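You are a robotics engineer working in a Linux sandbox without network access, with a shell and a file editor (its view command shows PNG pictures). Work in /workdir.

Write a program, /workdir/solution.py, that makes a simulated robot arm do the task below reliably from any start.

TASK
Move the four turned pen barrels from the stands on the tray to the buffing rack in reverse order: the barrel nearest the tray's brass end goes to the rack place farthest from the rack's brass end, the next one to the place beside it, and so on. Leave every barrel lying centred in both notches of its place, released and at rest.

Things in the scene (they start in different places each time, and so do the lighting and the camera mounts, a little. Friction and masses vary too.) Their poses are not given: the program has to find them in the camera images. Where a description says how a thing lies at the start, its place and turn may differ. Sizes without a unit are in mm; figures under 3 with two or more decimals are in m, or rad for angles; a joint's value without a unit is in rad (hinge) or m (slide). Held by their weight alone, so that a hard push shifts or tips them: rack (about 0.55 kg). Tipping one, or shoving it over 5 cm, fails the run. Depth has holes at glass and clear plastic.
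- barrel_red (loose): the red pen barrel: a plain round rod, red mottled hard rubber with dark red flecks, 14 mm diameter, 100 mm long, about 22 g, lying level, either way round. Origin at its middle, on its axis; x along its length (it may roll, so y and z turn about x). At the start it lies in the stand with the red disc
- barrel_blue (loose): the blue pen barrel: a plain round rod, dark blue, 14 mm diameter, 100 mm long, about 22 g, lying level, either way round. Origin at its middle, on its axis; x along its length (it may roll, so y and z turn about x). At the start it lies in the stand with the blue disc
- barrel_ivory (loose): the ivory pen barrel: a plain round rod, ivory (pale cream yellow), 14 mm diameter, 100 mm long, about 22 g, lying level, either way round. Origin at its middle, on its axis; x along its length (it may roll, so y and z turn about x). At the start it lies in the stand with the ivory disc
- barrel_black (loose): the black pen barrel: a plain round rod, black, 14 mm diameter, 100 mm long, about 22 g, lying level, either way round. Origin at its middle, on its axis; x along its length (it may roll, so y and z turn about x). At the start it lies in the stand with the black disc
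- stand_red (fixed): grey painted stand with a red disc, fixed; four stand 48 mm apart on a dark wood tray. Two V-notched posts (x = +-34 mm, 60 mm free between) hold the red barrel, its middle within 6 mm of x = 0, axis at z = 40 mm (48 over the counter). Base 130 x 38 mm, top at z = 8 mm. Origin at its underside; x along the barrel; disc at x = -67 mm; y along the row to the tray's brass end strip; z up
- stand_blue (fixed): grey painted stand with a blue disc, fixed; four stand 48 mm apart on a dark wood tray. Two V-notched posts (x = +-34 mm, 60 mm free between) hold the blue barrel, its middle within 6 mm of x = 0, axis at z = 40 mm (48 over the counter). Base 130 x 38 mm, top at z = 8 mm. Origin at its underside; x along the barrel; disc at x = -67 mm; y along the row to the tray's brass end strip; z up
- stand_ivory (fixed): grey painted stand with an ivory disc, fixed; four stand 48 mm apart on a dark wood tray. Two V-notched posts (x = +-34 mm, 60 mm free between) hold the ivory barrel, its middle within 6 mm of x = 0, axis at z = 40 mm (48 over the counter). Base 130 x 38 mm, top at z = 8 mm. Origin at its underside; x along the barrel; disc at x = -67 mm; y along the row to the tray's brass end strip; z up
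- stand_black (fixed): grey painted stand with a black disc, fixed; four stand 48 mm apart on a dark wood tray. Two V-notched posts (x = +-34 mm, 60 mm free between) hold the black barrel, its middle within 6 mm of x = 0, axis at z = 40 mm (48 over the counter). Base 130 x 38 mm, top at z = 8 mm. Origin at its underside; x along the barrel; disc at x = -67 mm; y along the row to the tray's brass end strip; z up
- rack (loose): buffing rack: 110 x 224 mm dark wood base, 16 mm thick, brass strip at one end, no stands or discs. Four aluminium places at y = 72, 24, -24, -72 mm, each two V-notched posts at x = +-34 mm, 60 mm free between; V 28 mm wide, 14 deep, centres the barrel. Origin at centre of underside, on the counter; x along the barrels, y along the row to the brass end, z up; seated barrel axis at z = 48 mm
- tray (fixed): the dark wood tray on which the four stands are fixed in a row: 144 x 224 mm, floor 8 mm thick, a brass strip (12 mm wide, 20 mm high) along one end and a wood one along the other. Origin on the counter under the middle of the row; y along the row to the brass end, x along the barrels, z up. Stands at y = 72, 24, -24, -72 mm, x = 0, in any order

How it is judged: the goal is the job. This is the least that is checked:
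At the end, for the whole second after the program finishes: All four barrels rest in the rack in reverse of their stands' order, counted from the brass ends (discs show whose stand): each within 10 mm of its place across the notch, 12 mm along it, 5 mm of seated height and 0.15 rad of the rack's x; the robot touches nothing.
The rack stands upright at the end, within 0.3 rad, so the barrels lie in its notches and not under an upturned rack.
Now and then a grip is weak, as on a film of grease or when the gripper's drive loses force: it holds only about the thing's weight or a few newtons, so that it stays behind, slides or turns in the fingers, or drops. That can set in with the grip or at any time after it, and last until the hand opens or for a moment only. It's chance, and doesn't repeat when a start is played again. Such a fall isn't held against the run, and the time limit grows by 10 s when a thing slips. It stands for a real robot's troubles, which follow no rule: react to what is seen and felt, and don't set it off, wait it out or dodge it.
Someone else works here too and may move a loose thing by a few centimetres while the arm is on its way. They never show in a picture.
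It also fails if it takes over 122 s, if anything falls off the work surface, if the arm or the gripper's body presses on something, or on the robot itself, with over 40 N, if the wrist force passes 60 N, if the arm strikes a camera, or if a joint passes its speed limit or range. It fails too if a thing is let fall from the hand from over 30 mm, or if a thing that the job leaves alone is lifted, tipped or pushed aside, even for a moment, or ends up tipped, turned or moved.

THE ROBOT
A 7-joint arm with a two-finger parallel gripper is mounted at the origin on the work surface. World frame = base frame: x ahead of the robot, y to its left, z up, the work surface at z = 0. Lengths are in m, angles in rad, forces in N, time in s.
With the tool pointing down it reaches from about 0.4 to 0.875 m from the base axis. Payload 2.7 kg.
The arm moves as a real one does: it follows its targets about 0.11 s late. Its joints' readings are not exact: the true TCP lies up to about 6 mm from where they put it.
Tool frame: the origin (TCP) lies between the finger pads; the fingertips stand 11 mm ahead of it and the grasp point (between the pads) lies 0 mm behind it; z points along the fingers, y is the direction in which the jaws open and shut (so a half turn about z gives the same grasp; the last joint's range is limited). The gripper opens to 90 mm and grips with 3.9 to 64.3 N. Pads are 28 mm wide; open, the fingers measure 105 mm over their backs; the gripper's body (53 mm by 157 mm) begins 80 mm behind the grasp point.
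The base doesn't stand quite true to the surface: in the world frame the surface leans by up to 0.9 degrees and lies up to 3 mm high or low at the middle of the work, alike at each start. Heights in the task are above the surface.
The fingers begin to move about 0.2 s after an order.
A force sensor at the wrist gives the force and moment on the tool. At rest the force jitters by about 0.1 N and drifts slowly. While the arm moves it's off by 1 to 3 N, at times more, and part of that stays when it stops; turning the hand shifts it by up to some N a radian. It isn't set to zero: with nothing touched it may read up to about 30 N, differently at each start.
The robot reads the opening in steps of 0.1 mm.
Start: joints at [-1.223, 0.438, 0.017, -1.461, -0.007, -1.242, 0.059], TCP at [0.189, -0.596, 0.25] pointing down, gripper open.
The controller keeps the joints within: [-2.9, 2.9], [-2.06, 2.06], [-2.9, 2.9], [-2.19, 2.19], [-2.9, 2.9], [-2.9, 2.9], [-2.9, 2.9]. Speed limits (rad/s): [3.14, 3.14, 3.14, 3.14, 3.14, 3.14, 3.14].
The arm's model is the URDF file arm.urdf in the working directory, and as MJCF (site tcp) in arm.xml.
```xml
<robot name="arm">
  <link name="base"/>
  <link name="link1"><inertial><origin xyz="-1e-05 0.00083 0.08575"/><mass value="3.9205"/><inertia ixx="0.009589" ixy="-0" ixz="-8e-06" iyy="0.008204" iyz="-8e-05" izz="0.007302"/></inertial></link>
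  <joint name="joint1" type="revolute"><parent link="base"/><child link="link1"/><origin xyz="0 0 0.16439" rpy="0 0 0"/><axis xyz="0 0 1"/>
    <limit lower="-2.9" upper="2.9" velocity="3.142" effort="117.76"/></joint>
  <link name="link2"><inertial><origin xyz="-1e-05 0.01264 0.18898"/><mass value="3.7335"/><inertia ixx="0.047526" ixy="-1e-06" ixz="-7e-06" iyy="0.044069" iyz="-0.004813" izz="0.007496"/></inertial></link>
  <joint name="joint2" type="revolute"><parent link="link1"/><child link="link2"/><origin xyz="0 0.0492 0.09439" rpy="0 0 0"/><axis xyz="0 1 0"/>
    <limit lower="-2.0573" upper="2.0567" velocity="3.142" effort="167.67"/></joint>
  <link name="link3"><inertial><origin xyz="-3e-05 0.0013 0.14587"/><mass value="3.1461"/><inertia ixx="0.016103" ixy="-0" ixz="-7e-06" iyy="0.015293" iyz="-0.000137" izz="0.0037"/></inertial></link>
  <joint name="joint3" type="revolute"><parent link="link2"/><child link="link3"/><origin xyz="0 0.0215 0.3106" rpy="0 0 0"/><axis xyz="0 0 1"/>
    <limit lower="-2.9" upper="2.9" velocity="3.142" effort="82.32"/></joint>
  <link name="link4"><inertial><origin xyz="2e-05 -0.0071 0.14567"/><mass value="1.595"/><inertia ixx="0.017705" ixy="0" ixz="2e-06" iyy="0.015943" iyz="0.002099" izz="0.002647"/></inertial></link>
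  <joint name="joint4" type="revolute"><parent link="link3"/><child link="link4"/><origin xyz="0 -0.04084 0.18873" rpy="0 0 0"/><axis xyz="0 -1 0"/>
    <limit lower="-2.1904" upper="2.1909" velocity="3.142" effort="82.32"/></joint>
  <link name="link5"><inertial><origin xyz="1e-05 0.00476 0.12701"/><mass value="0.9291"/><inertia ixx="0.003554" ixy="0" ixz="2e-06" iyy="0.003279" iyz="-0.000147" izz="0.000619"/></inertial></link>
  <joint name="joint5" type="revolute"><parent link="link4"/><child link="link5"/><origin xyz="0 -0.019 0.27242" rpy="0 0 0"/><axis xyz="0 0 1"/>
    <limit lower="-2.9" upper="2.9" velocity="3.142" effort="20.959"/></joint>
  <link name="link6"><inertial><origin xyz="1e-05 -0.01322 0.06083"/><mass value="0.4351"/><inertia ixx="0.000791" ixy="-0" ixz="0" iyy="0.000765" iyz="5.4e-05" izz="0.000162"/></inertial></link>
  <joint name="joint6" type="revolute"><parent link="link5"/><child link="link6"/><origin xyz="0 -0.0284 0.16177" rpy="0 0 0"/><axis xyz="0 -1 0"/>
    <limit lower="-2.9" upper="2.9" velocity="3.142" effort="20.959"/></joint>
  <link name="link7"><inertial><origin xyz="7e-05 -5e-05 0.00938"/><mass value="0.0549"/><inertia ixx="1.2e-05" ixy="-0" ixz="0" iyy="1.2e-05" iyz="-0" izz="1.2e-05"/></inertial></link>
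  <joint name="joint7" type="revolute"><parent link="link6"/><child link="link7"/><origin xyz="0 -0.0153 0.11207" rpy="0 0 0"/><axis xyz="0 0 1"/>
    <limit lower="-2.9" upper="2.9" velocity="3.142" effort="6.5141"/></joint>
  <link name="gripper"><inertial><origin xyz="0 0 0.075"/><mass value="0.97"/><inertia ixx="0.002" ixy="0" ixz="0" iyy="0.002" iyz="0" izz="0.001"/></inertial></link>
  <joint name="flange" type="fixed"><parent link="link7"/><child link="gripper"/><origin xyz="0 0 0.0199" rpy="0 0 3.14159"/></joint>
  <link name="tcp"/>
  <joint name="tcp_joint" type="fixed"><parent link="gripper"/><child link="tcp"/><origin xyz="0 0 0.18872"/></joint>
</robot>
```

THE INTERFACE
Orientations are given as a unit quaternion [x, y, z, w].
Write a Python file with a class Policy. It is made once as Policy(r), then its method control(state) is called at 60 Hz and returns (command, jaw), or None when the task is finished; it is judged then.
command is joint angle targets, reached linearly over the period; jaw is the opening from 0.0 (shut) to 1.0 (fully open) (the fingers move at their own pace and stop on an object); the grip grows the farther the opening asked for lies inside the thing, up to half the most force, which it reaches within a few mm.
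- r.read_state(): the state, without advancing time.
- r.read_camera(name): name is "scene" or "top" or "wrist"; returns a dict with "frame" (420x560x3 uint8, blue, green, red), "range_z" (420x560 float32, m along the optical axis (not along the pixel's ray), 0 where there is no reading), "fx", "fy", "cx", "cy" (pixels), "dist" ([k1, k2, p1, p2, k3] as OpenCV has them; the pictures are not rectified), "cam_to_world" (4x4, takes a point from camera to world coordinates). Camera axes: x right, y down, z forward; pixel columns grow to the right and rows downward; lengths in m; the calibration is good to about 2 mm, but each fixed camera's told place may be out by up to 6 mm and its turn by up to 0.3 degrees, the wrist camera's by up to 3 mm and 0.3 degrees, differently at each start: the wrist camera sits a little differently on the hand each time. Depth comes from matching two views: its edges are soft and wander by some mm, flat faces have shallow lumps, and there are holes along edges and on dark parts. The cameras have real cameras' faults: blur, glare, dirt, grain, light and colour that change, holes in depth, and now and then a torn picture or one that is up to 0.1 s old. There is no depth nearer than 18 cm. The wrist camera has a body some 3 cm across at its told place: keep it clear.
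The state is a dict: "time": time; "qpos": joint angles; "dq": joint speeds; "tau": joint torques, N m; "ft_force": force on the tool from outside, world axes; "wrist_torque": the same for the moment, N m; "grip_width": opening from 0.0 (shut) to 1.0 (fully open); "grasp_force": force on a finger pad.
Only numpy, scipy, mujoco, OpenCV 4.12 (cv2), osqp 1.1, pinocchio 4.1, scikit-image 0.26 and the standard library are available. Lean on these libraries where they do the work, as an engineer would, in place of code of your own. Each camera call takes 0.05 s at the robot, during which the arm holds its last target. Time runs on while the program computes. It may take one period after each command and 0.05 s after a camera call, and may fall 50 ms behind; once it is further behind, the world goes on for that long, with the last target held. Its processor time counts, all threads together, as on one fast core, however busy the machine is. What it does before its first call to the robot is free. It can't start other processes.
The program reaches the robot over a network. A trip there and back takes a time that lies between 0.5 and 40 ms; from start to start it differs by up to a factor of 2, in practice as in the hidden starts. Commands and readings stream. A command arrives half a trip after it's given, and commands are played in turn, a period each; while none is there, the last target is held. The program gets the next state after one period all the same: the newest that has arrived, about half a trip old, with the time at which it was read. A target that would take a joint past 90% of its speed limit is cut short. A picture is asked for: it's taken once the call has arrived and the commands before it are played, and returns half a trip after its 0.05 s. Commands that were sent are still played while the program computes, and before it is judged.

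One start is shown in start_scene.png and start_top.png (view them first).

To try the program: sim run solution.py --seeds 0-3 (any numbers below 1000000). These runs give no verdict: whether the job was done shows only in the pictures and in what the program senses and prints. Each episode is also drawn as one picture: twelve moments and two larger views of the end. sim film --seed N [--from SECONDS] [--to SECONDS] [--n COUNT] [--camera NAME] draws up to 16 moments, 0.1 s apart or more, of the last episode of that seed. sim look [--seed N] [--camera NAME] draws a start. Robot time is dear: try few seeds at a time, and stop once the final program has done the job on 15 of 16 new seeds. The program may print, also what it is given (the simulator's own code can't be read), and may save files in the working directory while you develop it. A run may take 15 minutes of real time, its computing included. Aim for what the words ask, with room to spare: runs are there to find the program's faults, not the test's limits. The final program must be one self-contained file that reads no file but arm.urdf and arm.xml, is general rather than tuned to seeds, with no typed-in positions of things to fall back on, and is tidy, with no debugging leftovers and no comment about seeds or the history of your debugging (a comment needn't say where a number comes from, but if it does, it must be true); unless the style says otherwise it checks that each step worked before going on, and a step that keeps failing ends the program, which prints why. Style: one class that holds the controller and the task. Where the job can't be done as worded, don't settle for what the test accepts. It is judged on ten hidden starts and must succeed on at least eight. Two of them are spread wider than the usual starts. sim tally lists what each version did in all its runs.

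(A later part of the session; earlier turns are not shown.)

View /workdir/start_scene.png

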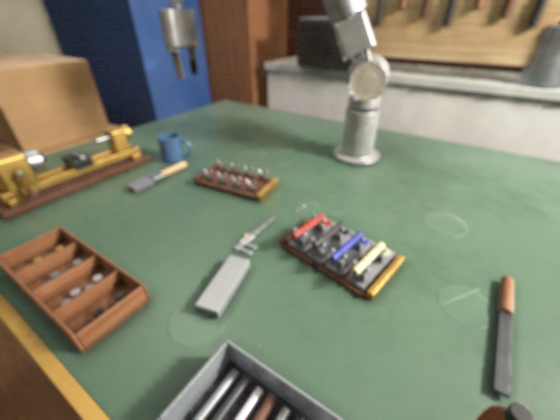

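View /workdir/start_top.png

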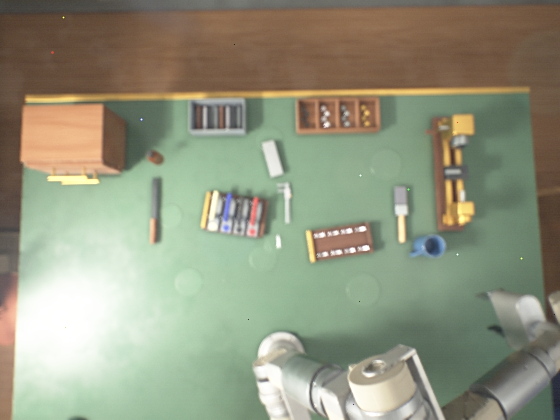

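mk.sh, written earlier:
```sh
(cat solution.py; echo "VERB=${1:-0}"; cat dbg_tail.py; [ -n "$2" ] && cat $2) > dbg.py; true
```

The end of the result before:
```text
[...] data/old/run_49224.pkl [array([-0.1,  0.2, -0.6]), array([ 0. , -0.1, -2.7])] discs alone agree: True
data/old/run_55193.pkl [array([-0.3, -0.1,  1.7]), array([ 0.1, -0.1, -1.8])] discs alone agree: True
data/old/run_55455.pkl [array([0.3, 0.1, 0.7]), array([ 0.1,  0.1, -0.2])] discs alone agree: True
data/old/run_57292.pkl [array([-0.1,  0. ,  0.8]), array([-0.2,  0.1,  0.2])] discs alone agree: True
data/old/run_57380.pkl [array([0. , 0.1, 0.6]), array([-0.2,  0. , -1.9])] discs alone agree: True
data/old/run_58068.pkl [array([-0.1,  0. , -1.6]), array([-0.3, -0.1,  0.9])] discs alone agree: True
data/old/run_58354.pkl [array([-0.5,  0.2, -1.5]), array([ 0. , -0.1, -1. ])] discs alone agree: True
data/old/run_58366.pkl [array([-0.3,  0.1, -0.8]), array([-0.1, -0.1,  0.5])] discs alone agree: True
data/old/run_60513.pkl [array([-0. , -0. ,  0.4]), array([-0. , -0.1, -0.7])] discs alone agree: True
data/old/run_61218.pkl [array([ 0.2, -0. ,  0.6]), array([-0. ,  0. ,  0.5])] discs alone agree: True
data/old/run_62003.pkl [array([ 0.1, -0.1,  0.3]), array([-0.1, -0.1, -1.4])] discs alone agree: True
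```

```bash
cd /workdir; sim run solution.py --seeds 100-107 > o1.txt; cat o1.txt
```

```text
seed 100: ran (60.53 s, 2.17 s of it while the program computed)
  peaks (forces smoothed over 0.04 s; joint_speed as a share of its limit): {'wrist_N': 3.38, 'joint_speed': 0.52}
  printed:
    59 s: all four barrels seen in their places
seed 101: ran (57.99 s, 2.58 s of it while the program computed)
  peaks (forces smoothed over 0.04 s; joint_speed as a share of its limit): {'wrist_N': 8.78, 'joint_speed': 0.42}
  printed:
    56 s: all four barrels seen in their places
seed 102: ran (56.34 s, 2.12 s of it while the program computed)
  peaks (forces smoothed over 0.04 s; joint_speed as a share of its limit): {'wrist_N': 3.51, 'joint_speed': 0.37}; upsets: ['rack was moved 26 mm at 2.0 s']
  printed:
    55 s: all four barrels seen in their places
seed 103: ran (61.63 s, 2.41 s of it while the program computed)
  peaks (forces smoothed over 0.04 s; joint_speed as a share of its limit): {'wrist_N': 2.78, 'joint_speed': 0.44}; upsets: ['rack was moved 18 mm at 2.9 s']
  printed:
    60 s: all four barrels seen in their places
seed 104: ran (58.82 s, 2.35 s of it while the program computed)
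  peaks (forces smoothed over 0.04 s; joint_speed as a share of its limit): {'wrist_N': 5.04, 'joint_speed': 0.44}
  printed:
    57 s: all four barrels seen in their places
seed 105: ran (55.53 s, 2.2 s of it while the program computed)
  peaks (forces smoothed over 0.04 s; joint_speed as a share of its limit): {'wrist_N': 4.47, 'joint_speed': 0.3}; upsets: ['rack was moved 29 mm at 2.1 s']
  printed:
    54 s: all four barrels seen in their places
seed 106: ran (63.75 s, 2.25 s of it while the program computed)
  peaks (forces smoothed over 0.04 s; joint_speed as a share of its limit): {'wrist_N': 4.28, 'joint_speed': 0.42}
  printed:
    62 s: all four barrels seen in their places
seed 107: ran (55.98 s, 2.42 s of it while the program computed)
  peaks (forces smoothed over 0.04 s; joint_speed as a share of its limit): {'wrist_N': 1.64, 'joint_speed': 0.41}
  printed:
    54 s: all four barrels seen in their places
seed 100 drawn, picture: /workdir/pics/film_46_100.png
seed 101 drawn, picture: /workdir/pics/film_46_101.png
seed 102 drawn, picture: /workdir/pics/film_46_102.png
seed 103 drawn, picture: /workdir/pics/film_46_103.png
seed 104 drawn, picture: /workdir/pics/film_46_104.png
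seed 105 drawn, picture: /workdir/pics/film_46_105.png
seed 106 drawn, picture: /workdir/pics/film_46_106.png
seed 107 drawn, picture: /workdir/pics/film_46_107.png
8 run
```

```bash
cd /workdir; sim run solution.py --seeds 108-115 > o2.txt; grep -v drawn o2.txt; cat > mont.py <<'E'
import cv2,glob,numpy as np
for n,R in enumerate((range(100,108),range(108,116))):
    T=[]
    for s in R:
        I=cv2.imread(glob.glob(f'pics/film_*_{s}.png')[-1]);w=I[675:1000,60:540];t=cv2.resize(I[790:1000,720:1080],(557,325))
        x=np.hstack([w,t]);cv2.putText(x,str(s),(5,40),0,1,(0,255,255),2);T.append(x)
    cv2.imwrite(f'm{n}.png',np.vstack([np.hstack(T[i:i+2]) for i in range(0,8,2)]))
E
python3 mont.py
```

View /workdir/m0.png

View /workdir/m1.png

```text
seed 108: ran (61.87 s, 2.65 s of it while the program computed)
  peaks (forces smoothed over 0.04 s; joint_speed as a share of its limit): {'wrist_N': 21.1, 'joint_speed': 0.53}; upsets: ['rack was moved 27 mm at 1.8 s']
  printed:
    60 s: all four barrels seen in their places
seed 109: ran (59.55 s, 2.58 s of it while the program computed)
  peaks (forces smoothed over 0.04 s; joint_speed as a share of its limit): {'wrist_N': 3.49, 'joint_speed': 0.33}
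  printed:
    58 s: all four barrels seen in their places
seed 110: ran (56.16 s, 2.84 s of it while the program computed)
  peaks (forces smoothed over 0.04 s; joint_speed as a share of its limit): {'wrist_N': 3.87, 'joint_speed': 0.32}
  printed:
    54 s: all four barrels seen in their places
seed 111: ran (59.15 s, 2.41 s of it while the program computed)
  peaks (forces smoothed over 0.04 s; joint_speed as a share of its limit): {'wrist_N': 2.91, 'joint_speed': 0.49}
  printed:
    57 s: all four barrels seen in their places
seed 112: ran (60.78 s, 2.42 s of it while the program computed)
  peaks (forces smoothed over 0.04 s; joint_speed as a share of its limit): {'wrist_N': 3.68, 'joint_speed': 0.49}
  printed:
    59 s: all four barrels seen in their places
seed 113: ran (56.73 s, 2.6 s of it while the program computed)
  peaks (forces smoothed over 0.04 s; joint_speed as a share of its limit): {'wrist_N': 6.6, 'joint_speed': 0.28}
  printed:
    55 s: all four barrels seen in their places
seed 114: ran (57.73 s, 2.33 s of it while the program computed)
  peaks (forces smoothed over 0.04 s; joint_speed as a share of its limit): {'wrist_N': 2.92, 'joint_speed': 0.39}
  printed:
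    56 s: all four barrels seen in their places
seed 115: ran (58.53 s, 2.73 s of it while the program computed)
  peaks (forces smoothed over 0.04 s; joint_speed as a share of its limit): {'wrist_N': 7.67, 'joint_speed': 0.54}
  printed:
    57 s: all four barrels seen in their places
8 run
```

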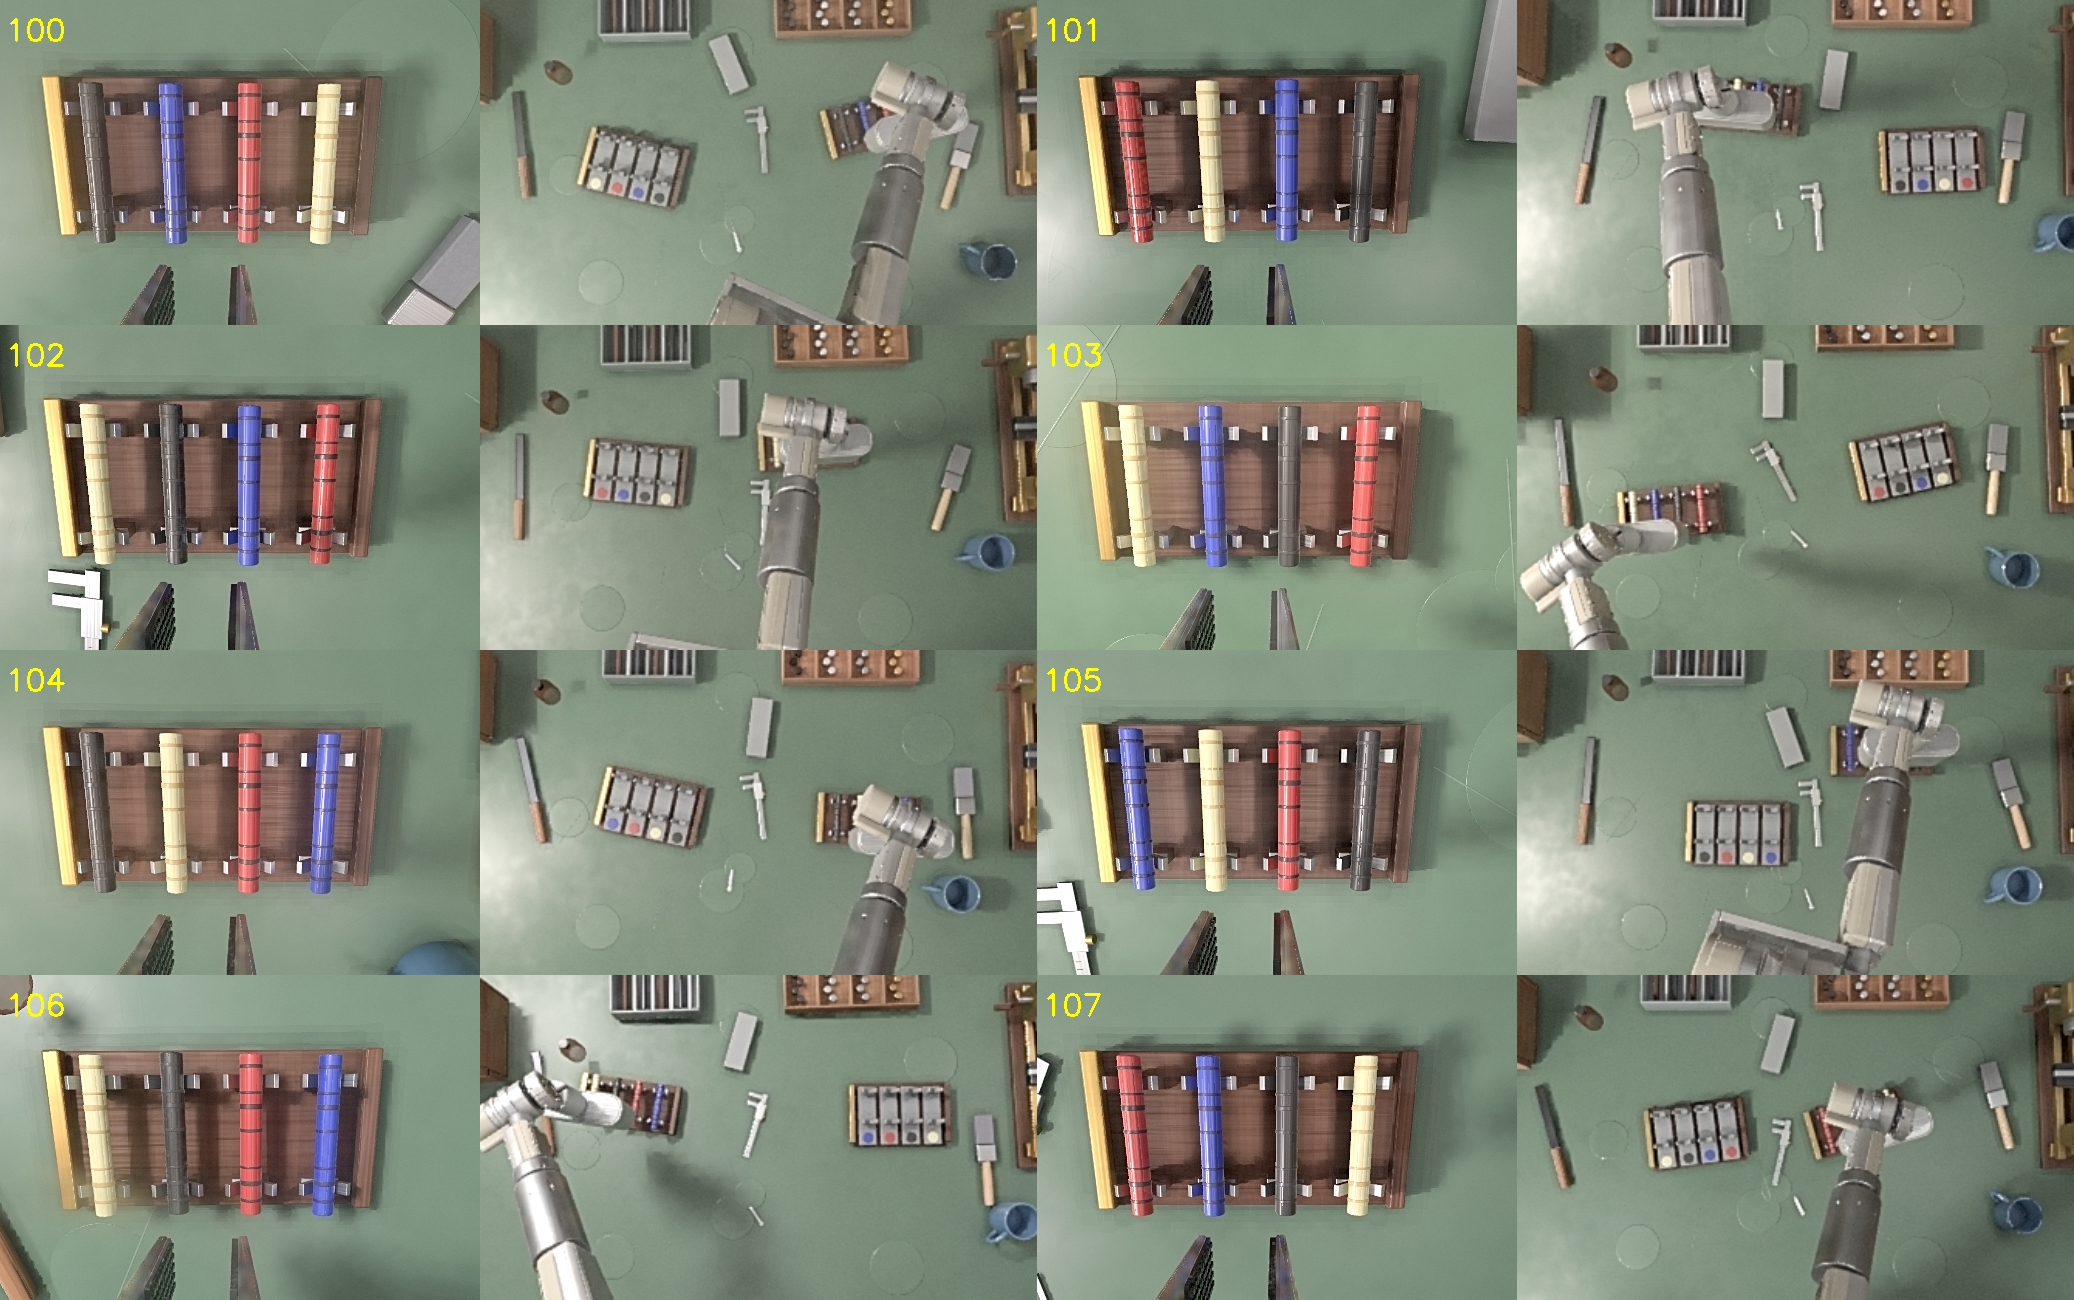

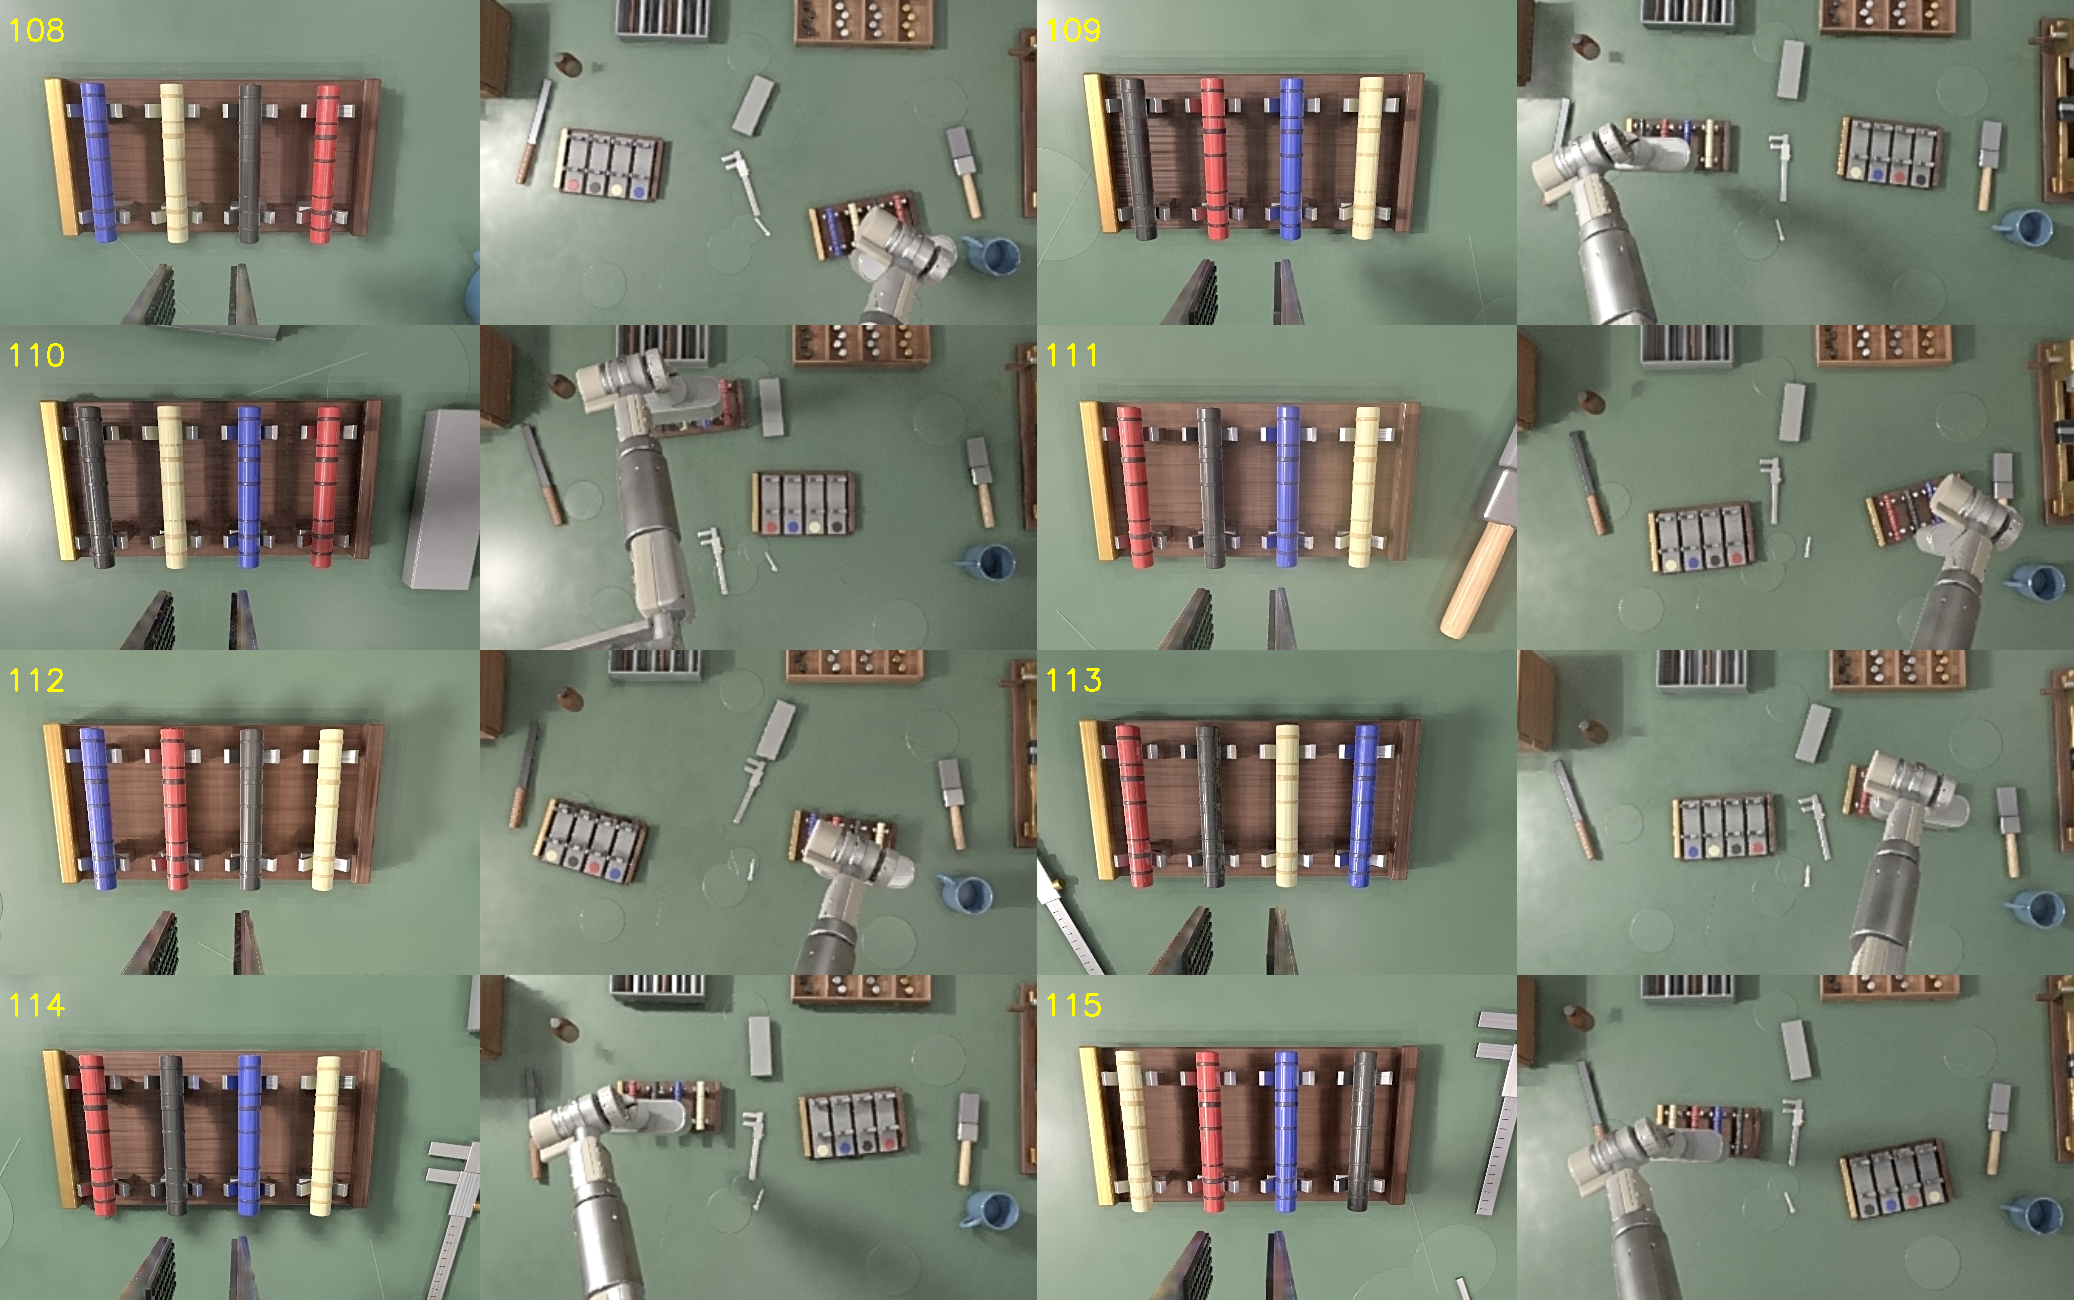

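```bash
cd /workdir; sim film --seed 108 --from 14 --to 59 --n 16 --camera wrist; sim tally | tail -25; mkdir -p dev; mv a.py base.py dbg*.py drop.py dump.py e?.py ed.py explore*.py fp*.py mk.sh mont.py off.py rp.py t.py v.py o?.txt m*.png data dev/; rm -rf __pycache__; ls . pics | head -20
```

View /workdir/pics/film_54_108.png

```text
picture: /workdir/pics/part_0_108.png
versions 1-1: 1 runs
version 2, dump.py: 8 runs, on seeds 2-9; peak wrist force 0 N, highest fall 0 mm, largest shift of a thing to be left alone 0 mm
version 3, explore.py: 2 runs, on seeds 1-2; peak wrist force 1 N, highest fall 0 mm, largest shift of a thing to be left alone 0 mm
version 4, dbg.py: 2 runs, on seeds 1-2; peak wrist force 3 N, highest fall 0 mm, largest shift of a thing to be left alone 0 mm
version 5, dbg.py: 4 runs, on seeds 3-6; peak wrist force 33 N, highest fall 71 mm, largest shift of a thing to be left alone 4 mm
version 6, dbg.py: 4 runs, on seeds 4,6-8; peak wrist force 14 N, highest fall 53 mm, largest shift of a thing to be left alone 0 mm
version 7, dbg.py: 2 runs, on seeds 6,8; peak wrist force 21 N, highest fall 70 mm, largest shift of a thing to be left alone 3 mm
version 8, dbg.py: 2 runs, on seeds 7,9; peak wrist force 23 N, highest fall 53 mm, largest shift of a thing to be left alone 0 mm
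version 9, dbg.py: 8 runs, on seeds 20-27; peak wrist force 13 N, highest fall 0 mm, largest shift of a thing to be left alone 0 mm
version 10, dbg.py: 1 runs, on seeds 24; peak wrist force 3 N, highest fall 0 mm, largest shift of a thing to be left alone 0 mm
version 11, dbg.py: 3 runs, on seeds 6,8,21; peak wrist force 17 N, highest fall 60 mm, largest shift of a thing to be left alone 0 mm
version 12, dbg.py: 1 runs, on seeds 8; peak wrist force 5 N, highest fall 44 mm, largest shift of a thing to be left alone 0 mm
version 13, solution.py as it stands: 16 runs, on seeds 100-115; peak wrist force 21 N, highest fall 0 mm, largest shift of a thing to be left alone 0 mm
.:
arm.urdf
arm.xml
dev
pics
solution.py
start_scene.png
start_top.png

pics:
film_11_1.png
film_11_2.png
film_13_1.png
film_13_2.png
film_17_3.png
film_17_4.png
film_17_5.png
film_17_6.png
film_21_4.png
film_21_6.png
mv: cannot stat 'ed.py': No such file or directory
```

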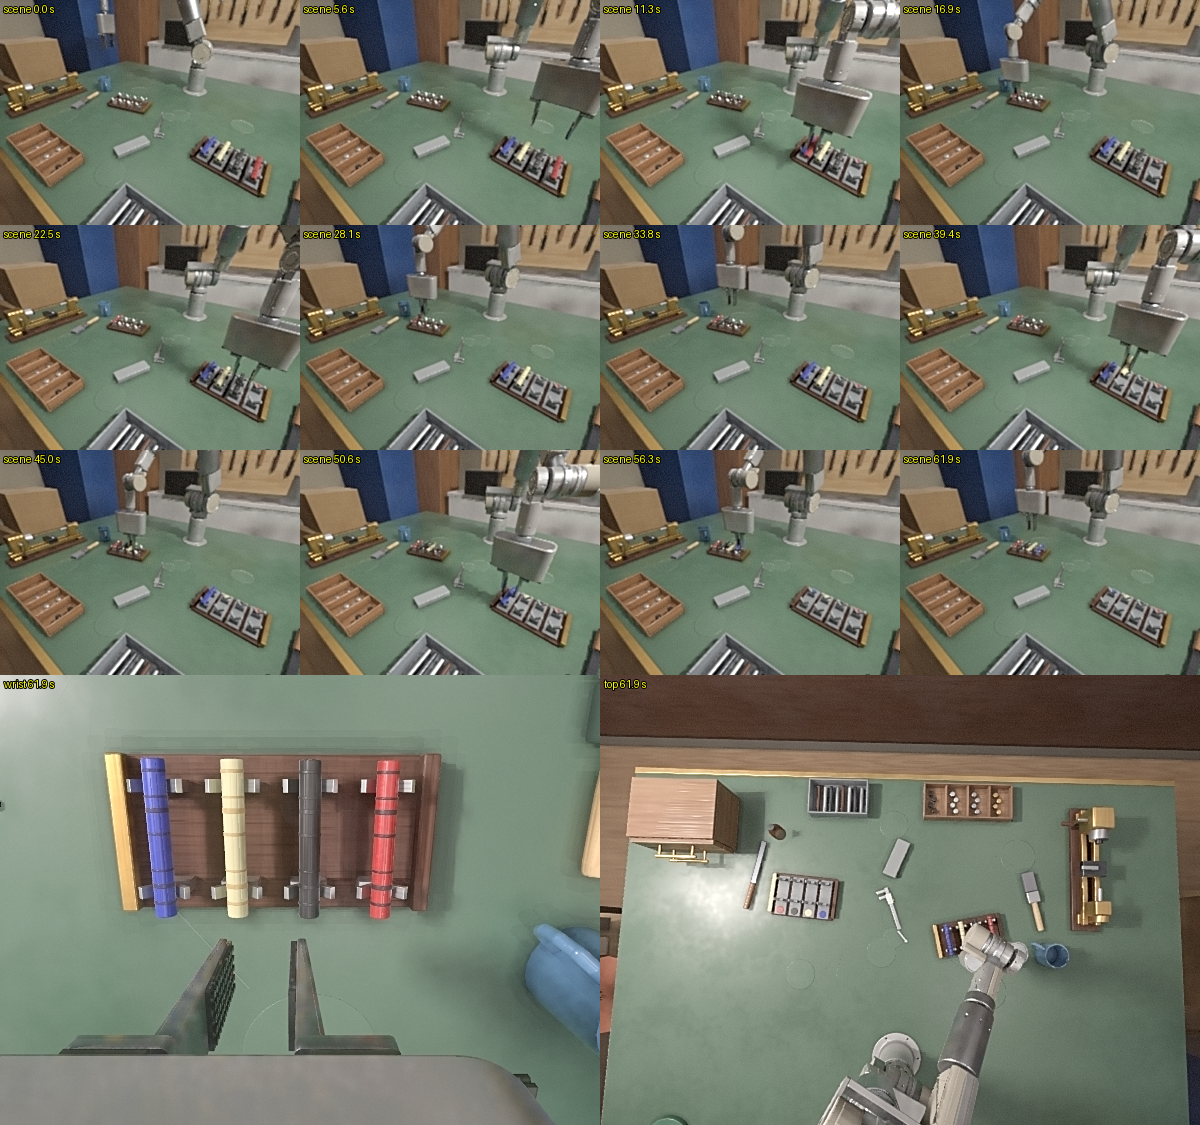

